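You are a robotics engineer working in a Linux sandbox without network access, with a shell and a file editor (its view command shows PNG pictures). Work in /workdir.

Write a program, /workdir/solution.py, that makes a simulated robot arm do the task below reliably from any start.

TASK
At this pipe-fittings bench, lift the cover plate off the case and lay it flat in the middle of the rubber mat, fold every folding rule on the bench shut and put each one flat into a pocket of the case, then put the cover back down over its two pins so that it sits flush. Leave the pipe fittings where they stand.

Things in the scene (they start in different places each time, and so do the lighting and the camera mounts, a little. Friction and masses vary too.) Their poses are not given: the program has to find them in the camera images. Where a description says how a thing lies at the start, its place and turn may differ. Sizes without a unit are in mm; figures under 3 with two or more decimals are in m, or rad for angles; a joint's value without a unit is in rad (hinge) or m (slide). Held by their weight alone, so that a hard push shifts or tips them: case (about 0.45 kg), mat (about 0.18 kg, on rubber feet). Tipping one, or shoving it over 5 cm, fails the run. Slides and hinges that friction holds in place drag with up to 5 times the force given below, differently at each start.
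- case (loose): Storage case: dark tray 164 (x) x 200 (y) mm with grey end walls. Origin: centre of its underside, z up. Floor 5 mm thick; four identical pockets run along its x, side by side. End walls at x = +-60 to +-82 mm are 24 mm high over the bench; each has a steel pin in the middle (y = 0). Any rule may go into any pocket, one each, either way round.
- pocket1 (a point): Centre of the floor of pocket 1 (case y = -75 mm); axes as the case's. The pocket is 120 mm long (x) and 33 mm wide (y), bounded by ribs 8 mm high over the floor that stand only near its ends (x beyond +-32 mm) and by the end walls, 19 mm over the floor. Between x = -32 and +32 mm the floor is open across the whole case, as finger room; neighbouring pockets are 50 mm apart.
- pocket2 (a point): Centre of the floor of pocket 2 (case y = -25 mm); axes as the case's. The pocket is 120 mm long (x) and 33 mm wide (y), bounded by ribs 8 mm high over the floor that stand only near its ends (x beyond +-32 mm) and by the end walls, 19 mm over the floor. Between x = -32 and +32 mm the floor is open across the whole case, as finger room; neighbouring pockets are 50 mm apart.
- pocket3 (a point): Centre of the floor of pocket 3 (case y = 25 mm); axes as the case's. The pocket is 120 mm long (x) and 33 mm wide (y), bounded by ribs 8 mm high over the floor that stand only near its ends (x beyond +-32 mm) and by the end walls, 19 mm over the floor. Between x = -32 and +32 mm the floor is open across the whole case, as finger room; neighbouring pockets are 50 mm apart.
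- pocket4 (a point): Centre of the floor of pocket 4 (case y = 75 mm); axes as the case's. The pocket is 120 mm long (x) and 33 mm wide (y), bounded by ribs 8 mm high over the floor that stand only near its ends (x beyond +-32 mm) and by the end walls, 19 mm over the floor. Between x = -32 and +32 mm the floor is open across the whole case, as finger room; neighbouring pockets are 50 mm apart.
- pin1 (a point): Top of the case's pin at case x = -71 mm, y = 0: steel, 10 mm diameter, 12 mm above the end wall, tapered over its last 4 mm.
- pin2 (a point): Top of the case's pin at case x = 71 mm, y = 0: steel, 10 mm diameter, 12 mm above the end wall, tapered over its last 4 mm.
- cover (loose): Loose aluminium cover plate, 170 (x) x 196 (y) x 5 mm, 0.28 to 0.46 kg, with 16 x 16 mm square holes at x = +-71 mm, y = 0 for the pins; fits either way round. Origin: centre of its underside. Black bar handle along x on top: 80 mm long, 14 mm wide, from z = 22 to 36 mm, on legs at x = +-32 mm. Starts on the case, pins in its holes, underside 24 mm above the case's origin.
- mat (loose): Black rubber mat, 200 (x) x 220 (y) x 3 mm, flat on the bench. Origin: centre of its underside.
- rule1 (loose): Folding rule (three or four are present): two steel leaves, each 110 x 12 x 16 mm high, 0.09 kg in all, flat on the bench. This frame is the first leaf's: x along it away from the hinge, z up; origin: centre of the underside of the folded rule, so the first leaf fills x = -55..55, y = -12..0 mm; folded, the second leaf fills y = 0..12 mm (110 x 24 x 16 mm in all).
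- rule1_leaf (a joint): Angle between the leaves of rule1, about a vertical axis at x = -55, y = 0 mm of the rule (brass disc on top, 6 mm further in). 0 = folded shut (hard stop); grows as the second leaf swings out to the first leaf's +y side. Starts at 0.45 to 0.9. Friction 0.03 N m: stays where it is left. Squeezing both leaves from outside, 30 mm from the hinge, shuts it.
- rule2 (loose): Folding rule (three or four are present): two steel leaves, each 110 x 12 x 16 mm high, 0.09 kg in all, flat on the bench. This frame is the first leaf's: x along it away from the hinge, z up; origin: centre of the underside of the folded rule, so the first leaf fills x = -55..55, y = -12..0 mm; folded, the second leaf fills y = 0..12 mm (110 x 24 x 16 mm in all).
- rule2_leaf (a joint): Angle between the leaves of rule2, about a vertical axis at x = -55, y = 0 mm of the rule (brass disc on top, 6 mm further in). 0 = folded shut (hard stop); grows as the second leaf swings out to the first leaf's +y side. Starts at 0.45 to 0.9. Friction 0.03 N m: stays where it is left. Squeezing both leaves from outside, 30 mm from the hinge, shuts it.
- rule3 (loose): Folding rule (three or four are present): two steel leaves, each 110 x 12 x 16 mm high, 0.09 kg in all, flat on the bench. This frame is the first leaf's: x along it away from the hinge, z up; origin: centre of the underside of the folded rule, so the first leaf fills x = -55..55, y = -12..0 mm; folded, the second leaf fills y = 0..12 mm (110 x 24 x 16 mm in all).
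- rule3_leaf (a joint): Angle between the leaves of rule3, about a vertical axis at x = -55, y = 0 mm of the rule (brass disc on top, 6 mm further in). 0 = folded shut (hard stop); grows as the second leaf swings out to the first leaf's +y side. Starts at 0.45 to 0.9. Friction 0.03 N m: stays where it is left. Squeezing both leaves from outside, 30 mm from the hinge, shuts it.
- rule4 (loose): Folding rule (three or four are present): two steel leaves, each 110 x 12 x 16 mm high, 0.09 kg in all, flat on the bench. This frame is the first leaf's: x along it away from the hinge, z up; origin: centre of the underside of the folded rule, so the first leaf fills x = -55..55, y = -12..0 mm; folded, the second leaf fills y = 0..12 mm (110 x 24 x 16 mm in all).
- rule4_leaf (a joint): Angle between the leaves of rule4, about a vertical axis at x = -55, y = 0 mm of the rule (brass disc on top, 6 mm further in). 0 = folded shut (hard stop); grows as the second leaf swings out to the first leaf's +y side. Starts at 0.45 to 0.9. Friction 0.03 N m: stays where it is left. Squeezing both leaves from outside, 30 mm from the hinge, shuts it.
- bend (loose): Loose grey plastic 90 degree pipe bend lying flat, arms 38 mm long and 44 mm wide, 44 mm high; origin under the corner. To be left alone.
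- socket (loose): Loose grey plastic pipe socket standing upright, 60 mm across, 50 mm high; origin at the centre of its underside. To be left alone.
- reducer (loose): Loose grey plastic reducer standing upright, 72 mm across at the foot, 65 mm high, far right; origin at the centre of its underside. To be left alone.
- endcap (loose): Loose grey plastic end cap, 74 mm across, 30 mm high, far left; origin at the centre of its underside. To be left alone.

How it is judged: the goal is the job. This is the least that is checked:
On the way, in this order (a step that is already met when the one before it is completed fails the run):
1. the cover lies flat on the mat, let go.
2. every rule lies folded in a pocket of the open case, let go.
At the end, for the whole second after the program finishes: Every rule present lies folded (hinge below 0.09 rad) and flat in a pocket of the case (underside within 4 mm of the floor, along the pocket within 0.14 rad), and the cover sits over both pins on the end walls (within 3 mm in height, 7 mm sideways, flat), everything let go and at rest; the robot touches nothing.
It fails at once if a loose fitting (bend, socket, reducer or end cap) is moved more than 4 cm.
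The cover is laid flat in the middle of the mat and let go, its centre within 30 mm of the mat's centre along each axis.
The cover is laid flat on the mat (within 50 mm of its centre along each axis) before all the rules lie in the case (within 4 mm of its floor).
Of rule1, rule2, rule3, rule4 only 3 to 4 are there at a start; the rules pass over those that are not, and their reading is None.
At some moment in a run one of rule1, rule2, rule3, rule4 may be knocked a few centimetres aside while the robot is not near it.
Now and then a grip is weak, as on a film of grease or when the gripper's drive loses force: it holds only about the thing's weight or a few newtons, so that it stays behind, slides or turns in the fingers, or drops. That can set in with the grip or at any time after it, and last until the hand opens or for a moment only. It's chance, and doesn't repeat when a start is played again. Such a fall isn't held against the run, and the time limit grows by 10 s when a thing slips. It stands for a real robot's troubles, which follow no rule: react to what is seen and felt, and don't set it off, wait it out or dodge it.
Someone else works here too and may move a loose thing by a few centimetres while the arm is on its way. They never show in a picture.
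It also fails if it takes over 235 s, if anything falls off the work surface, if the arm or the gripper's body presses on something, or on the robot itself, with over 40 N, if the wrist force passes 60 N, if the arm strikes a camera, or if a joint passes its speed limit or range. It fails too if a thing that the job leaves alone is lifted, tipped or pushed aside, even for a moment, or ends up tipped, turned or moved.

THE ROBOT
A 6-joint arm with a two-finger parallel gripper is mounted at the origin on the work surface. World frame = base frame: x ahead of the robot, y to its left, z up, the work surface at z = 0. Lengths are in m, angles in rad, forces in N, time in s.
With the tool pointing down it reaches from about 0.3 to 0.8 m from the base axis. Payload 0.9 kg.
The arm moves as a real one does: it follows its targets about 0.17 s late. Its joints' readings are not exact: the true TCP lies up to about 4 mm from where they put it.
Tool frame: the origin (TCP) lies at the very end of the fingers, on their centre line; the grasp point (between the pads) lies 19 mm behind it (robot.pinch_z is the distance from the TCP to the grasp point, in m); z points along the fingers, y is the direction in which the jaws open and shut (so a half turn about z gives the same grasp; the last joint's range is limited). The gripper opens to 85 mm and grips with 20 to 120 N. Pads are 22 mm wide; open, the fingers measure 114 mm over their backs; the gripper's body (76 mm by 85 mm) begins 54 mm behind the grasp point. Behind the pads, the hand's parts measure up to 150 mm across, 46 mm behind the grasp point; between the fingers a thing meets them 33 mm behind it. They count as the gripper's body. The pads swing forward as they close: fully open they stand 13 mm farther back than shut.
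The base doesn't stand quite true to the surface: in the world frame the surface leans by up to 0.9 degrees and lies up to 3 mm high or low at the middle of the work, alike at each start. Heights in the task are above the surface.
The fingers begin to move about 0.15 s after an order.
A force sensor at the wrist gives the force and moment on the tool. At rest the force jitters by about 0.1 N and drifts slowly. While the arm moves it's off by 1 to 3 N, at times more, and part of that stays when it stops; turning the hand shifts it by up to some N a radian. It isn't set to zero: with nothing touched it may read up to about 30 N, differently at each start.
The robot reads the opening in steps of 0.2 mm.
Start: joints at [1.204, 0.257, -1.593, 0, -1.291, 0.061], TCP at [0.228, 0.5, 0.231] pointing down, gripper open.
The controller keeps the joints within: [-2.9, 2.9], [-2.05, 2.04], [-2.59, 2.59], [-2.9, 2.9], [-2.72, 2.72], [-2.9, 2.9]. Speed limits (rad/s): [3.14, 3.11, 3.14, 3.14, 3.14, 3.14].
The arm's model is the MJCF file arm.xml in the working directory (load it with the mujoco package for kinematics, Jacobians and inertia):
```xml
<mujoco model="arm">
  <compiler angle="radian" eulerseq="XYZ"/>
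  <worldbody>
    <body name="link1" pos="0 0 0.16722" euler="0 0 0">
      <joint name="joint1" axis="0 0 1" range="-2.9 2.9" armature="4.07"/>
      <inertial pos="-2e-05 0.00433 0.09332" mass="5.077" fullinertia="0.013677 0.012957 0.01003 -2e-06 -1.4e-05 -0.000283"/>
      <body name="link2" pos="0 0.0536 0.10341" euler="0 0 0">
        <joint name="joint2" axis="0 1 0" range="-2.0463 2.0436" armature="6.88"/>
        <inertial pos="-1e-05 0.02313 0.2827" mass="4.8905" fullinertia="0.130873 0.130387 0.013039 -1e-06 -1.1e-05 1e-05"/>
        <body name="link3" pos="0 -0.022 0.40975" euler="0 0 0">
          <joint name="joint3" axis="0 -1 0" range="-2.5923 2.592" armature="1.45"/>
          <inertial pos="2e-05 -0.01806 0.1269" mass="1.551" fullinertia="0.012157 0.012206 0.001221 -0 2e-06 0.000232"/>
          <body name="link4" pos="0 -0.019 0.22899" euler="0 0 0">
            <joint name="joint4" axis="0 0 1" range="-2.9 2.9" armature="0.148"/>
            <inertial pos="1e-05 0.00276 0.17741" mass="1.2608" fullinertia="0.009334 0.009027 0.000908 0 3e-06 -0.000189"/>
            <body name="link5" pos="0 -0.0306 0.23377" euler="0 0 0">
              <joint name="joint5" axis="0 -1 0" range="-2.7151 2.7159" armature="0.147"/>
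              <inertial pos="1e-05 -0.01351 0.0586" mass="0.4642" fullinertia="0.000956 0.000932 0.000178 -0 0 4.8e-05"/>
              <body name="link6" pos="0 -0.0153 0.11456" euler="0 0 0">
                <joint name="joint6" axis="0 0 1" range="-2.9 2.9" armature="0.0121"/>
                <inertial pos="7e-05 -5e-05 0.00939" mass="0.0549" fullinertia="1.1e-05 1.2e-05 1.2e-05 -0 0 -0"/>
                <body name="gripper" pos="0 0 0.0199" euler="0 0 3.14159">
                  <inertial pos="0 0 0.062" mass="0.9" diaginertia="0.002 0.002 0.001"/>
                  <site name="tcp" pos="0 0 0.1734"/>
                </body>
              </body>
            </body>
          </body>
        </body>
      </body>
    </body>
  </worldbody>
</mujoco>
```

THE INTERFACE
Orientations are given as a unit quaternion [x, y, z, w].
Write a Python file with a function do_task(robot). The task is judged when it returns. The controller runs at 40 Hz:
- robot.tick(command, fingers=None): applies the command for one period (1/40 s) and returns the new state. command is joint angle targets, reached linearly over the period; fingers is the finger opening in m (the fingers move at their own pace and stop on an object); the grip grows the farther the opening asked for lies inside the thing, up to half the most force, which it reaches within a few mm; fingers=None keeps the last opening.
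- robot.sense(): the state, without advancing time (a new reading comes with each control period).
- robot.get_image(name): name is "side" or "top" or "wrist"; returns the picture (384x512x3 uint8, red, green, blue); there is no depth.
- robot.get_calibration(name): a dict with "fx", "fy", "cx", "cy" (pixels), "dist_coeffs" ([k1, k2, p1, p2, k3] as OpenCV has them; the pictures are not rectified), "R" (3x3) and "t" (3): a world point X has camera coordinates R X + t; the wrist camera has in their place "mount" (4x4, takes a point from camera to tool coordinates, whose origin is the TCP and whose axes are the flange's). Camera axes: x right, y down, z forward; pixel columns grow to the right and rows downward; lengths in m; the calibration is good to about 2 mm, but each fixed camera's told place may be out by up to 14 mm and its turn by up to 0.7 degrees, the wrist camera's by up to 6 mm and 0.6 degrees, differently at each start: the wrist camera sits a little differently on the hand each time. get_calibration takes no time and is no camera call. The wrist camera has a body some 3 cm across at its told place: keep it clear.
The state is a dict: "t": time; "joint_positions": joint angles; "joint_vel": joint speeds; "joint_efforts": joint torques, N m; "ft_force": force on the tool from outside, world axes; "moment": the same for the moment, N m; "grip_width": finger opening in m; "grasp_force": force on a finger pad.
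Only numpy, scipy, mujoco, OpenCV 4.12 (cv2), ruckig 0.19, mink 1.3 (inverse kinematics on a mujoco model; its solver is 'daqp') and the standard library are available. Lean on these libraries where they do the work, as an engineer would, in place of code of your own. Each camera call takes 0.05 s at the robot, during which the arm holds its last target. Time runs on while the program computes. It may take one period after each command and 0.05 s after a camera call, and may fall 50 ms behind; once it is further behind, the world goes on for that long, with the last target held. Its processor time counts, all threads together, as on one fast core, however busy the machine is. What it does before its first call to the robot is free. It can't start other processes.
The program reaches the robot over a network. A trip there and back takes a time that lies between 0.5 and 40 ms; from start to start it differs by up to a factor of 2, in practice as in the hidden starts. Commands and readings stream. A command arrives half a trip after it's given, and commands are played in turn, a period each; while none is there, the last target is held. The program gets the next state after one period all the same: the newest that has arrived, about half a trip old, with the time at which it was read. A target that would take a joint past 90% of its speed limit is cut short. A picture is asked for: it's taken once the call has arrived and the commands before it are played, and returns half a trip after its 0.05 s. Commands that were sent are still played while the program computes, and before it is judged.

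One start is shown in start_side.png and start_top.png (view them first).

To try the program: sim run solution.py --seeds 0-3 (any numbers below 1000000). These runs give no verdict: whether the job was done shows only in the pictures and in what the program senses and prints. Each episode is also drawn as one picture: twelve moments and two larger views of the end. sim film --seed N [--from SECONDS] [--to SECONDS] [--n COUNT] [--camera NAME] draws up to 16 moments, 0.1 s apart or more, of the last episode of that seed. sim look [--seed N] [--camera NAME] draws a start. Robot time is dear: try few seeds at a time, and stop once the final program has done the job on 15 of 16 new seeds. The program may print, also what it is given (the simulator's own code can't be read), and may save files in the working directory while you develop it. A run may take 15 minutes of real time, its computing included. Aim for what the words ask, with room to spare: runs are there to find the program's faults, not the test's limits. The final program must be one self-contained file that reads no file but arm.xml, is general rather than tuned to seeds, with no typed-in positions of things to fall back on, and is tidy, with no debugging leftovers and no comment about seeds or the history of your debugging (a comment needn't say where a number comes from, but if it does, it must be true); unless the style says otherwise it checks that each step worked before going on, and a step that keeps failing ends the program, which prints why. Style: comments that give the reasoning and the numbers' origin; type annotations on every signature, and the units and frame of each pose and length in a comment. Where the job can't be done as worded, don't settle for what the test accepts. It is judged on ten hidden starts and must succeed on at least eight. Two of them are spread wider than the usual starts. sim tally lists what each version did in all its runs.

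```bash
cd /workdir; ls -la; sim --help; nproc; python -V
```

View /workdir/start_side.png

View /workdir/start_top.png

```text
total 548
drwxr-xr-x  3 agent agent   4096 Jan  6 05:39 .
drwxr-xr-x 23 root  root    4096 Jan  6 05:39 ..
-rw-r--r--  1 agent agent   2078 Jan  1  1970 arm.xml
drwxr-xr-x  2 agent agent   4096 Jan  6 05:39 pics
-rw-r--r--  1 agent agent 287391 Jan  1  1970 start_side.png
-rw-r--r--  1 agent agent 253108 Jan  1  1970 start_top.png
usage: sim [-h] {run,look,film,tally} ...

positional arguments:
  {run,look,film,tally}

options:
  -h, --help            show this help message and exit
4
Python 3.13.15
```

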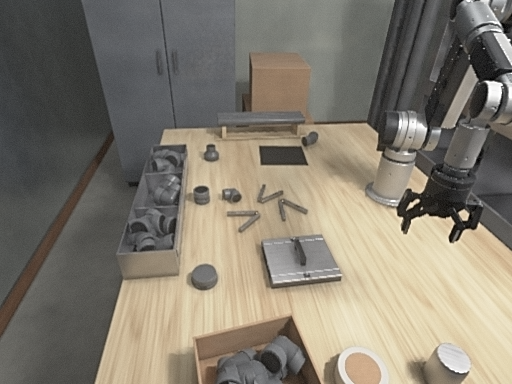

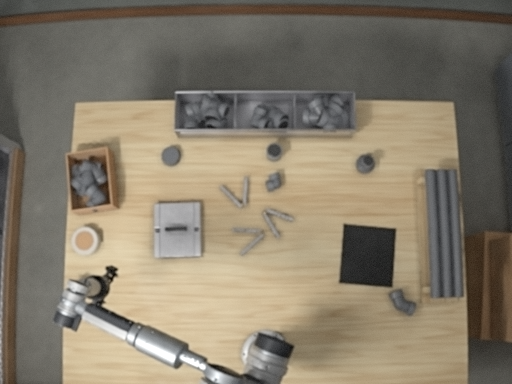

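```bash
cd /workdir; for c in run look film tally; do sim $c --help; done; sim tally; ls pics; python -c "import matplotlib; print('mpl')"; pip list 2>/dev/null
```

```text
usage: sim run [-h] [--seeds SEEDS] [--film] program

positional arguments:
  program

options:
  -h, --help     show this help message and exit
  --seeds SEEDS
  --film
usage: sim look [-h] [--seed SEED] [--camera CAMERA]

options:
  -h, --help       show this help message and exit
  --seed SEED
  --camera CAMERA
usage: sim film [-h] [--seed SEED] [--from START] [--to STOP] [--n N]
                [--camera CAMERA]

options:
  -h, --help       show this help message and exit
  --seed SEED
  --from START
  --to STOP
  --n N
  --camera CAMERA
usage: sim tally [-h] [program]

positional arguments:
  program

options:
  -h, --help  show this help message and exit
no runs yet
Traceback (most recent call last):
  File "<string>", line 1, in <module>
    import matplotlib; print('mpl')
    ^^^^^^^^^^^^^^^^^
ModuleNotFoundError: No module named 'matplotlib'
```

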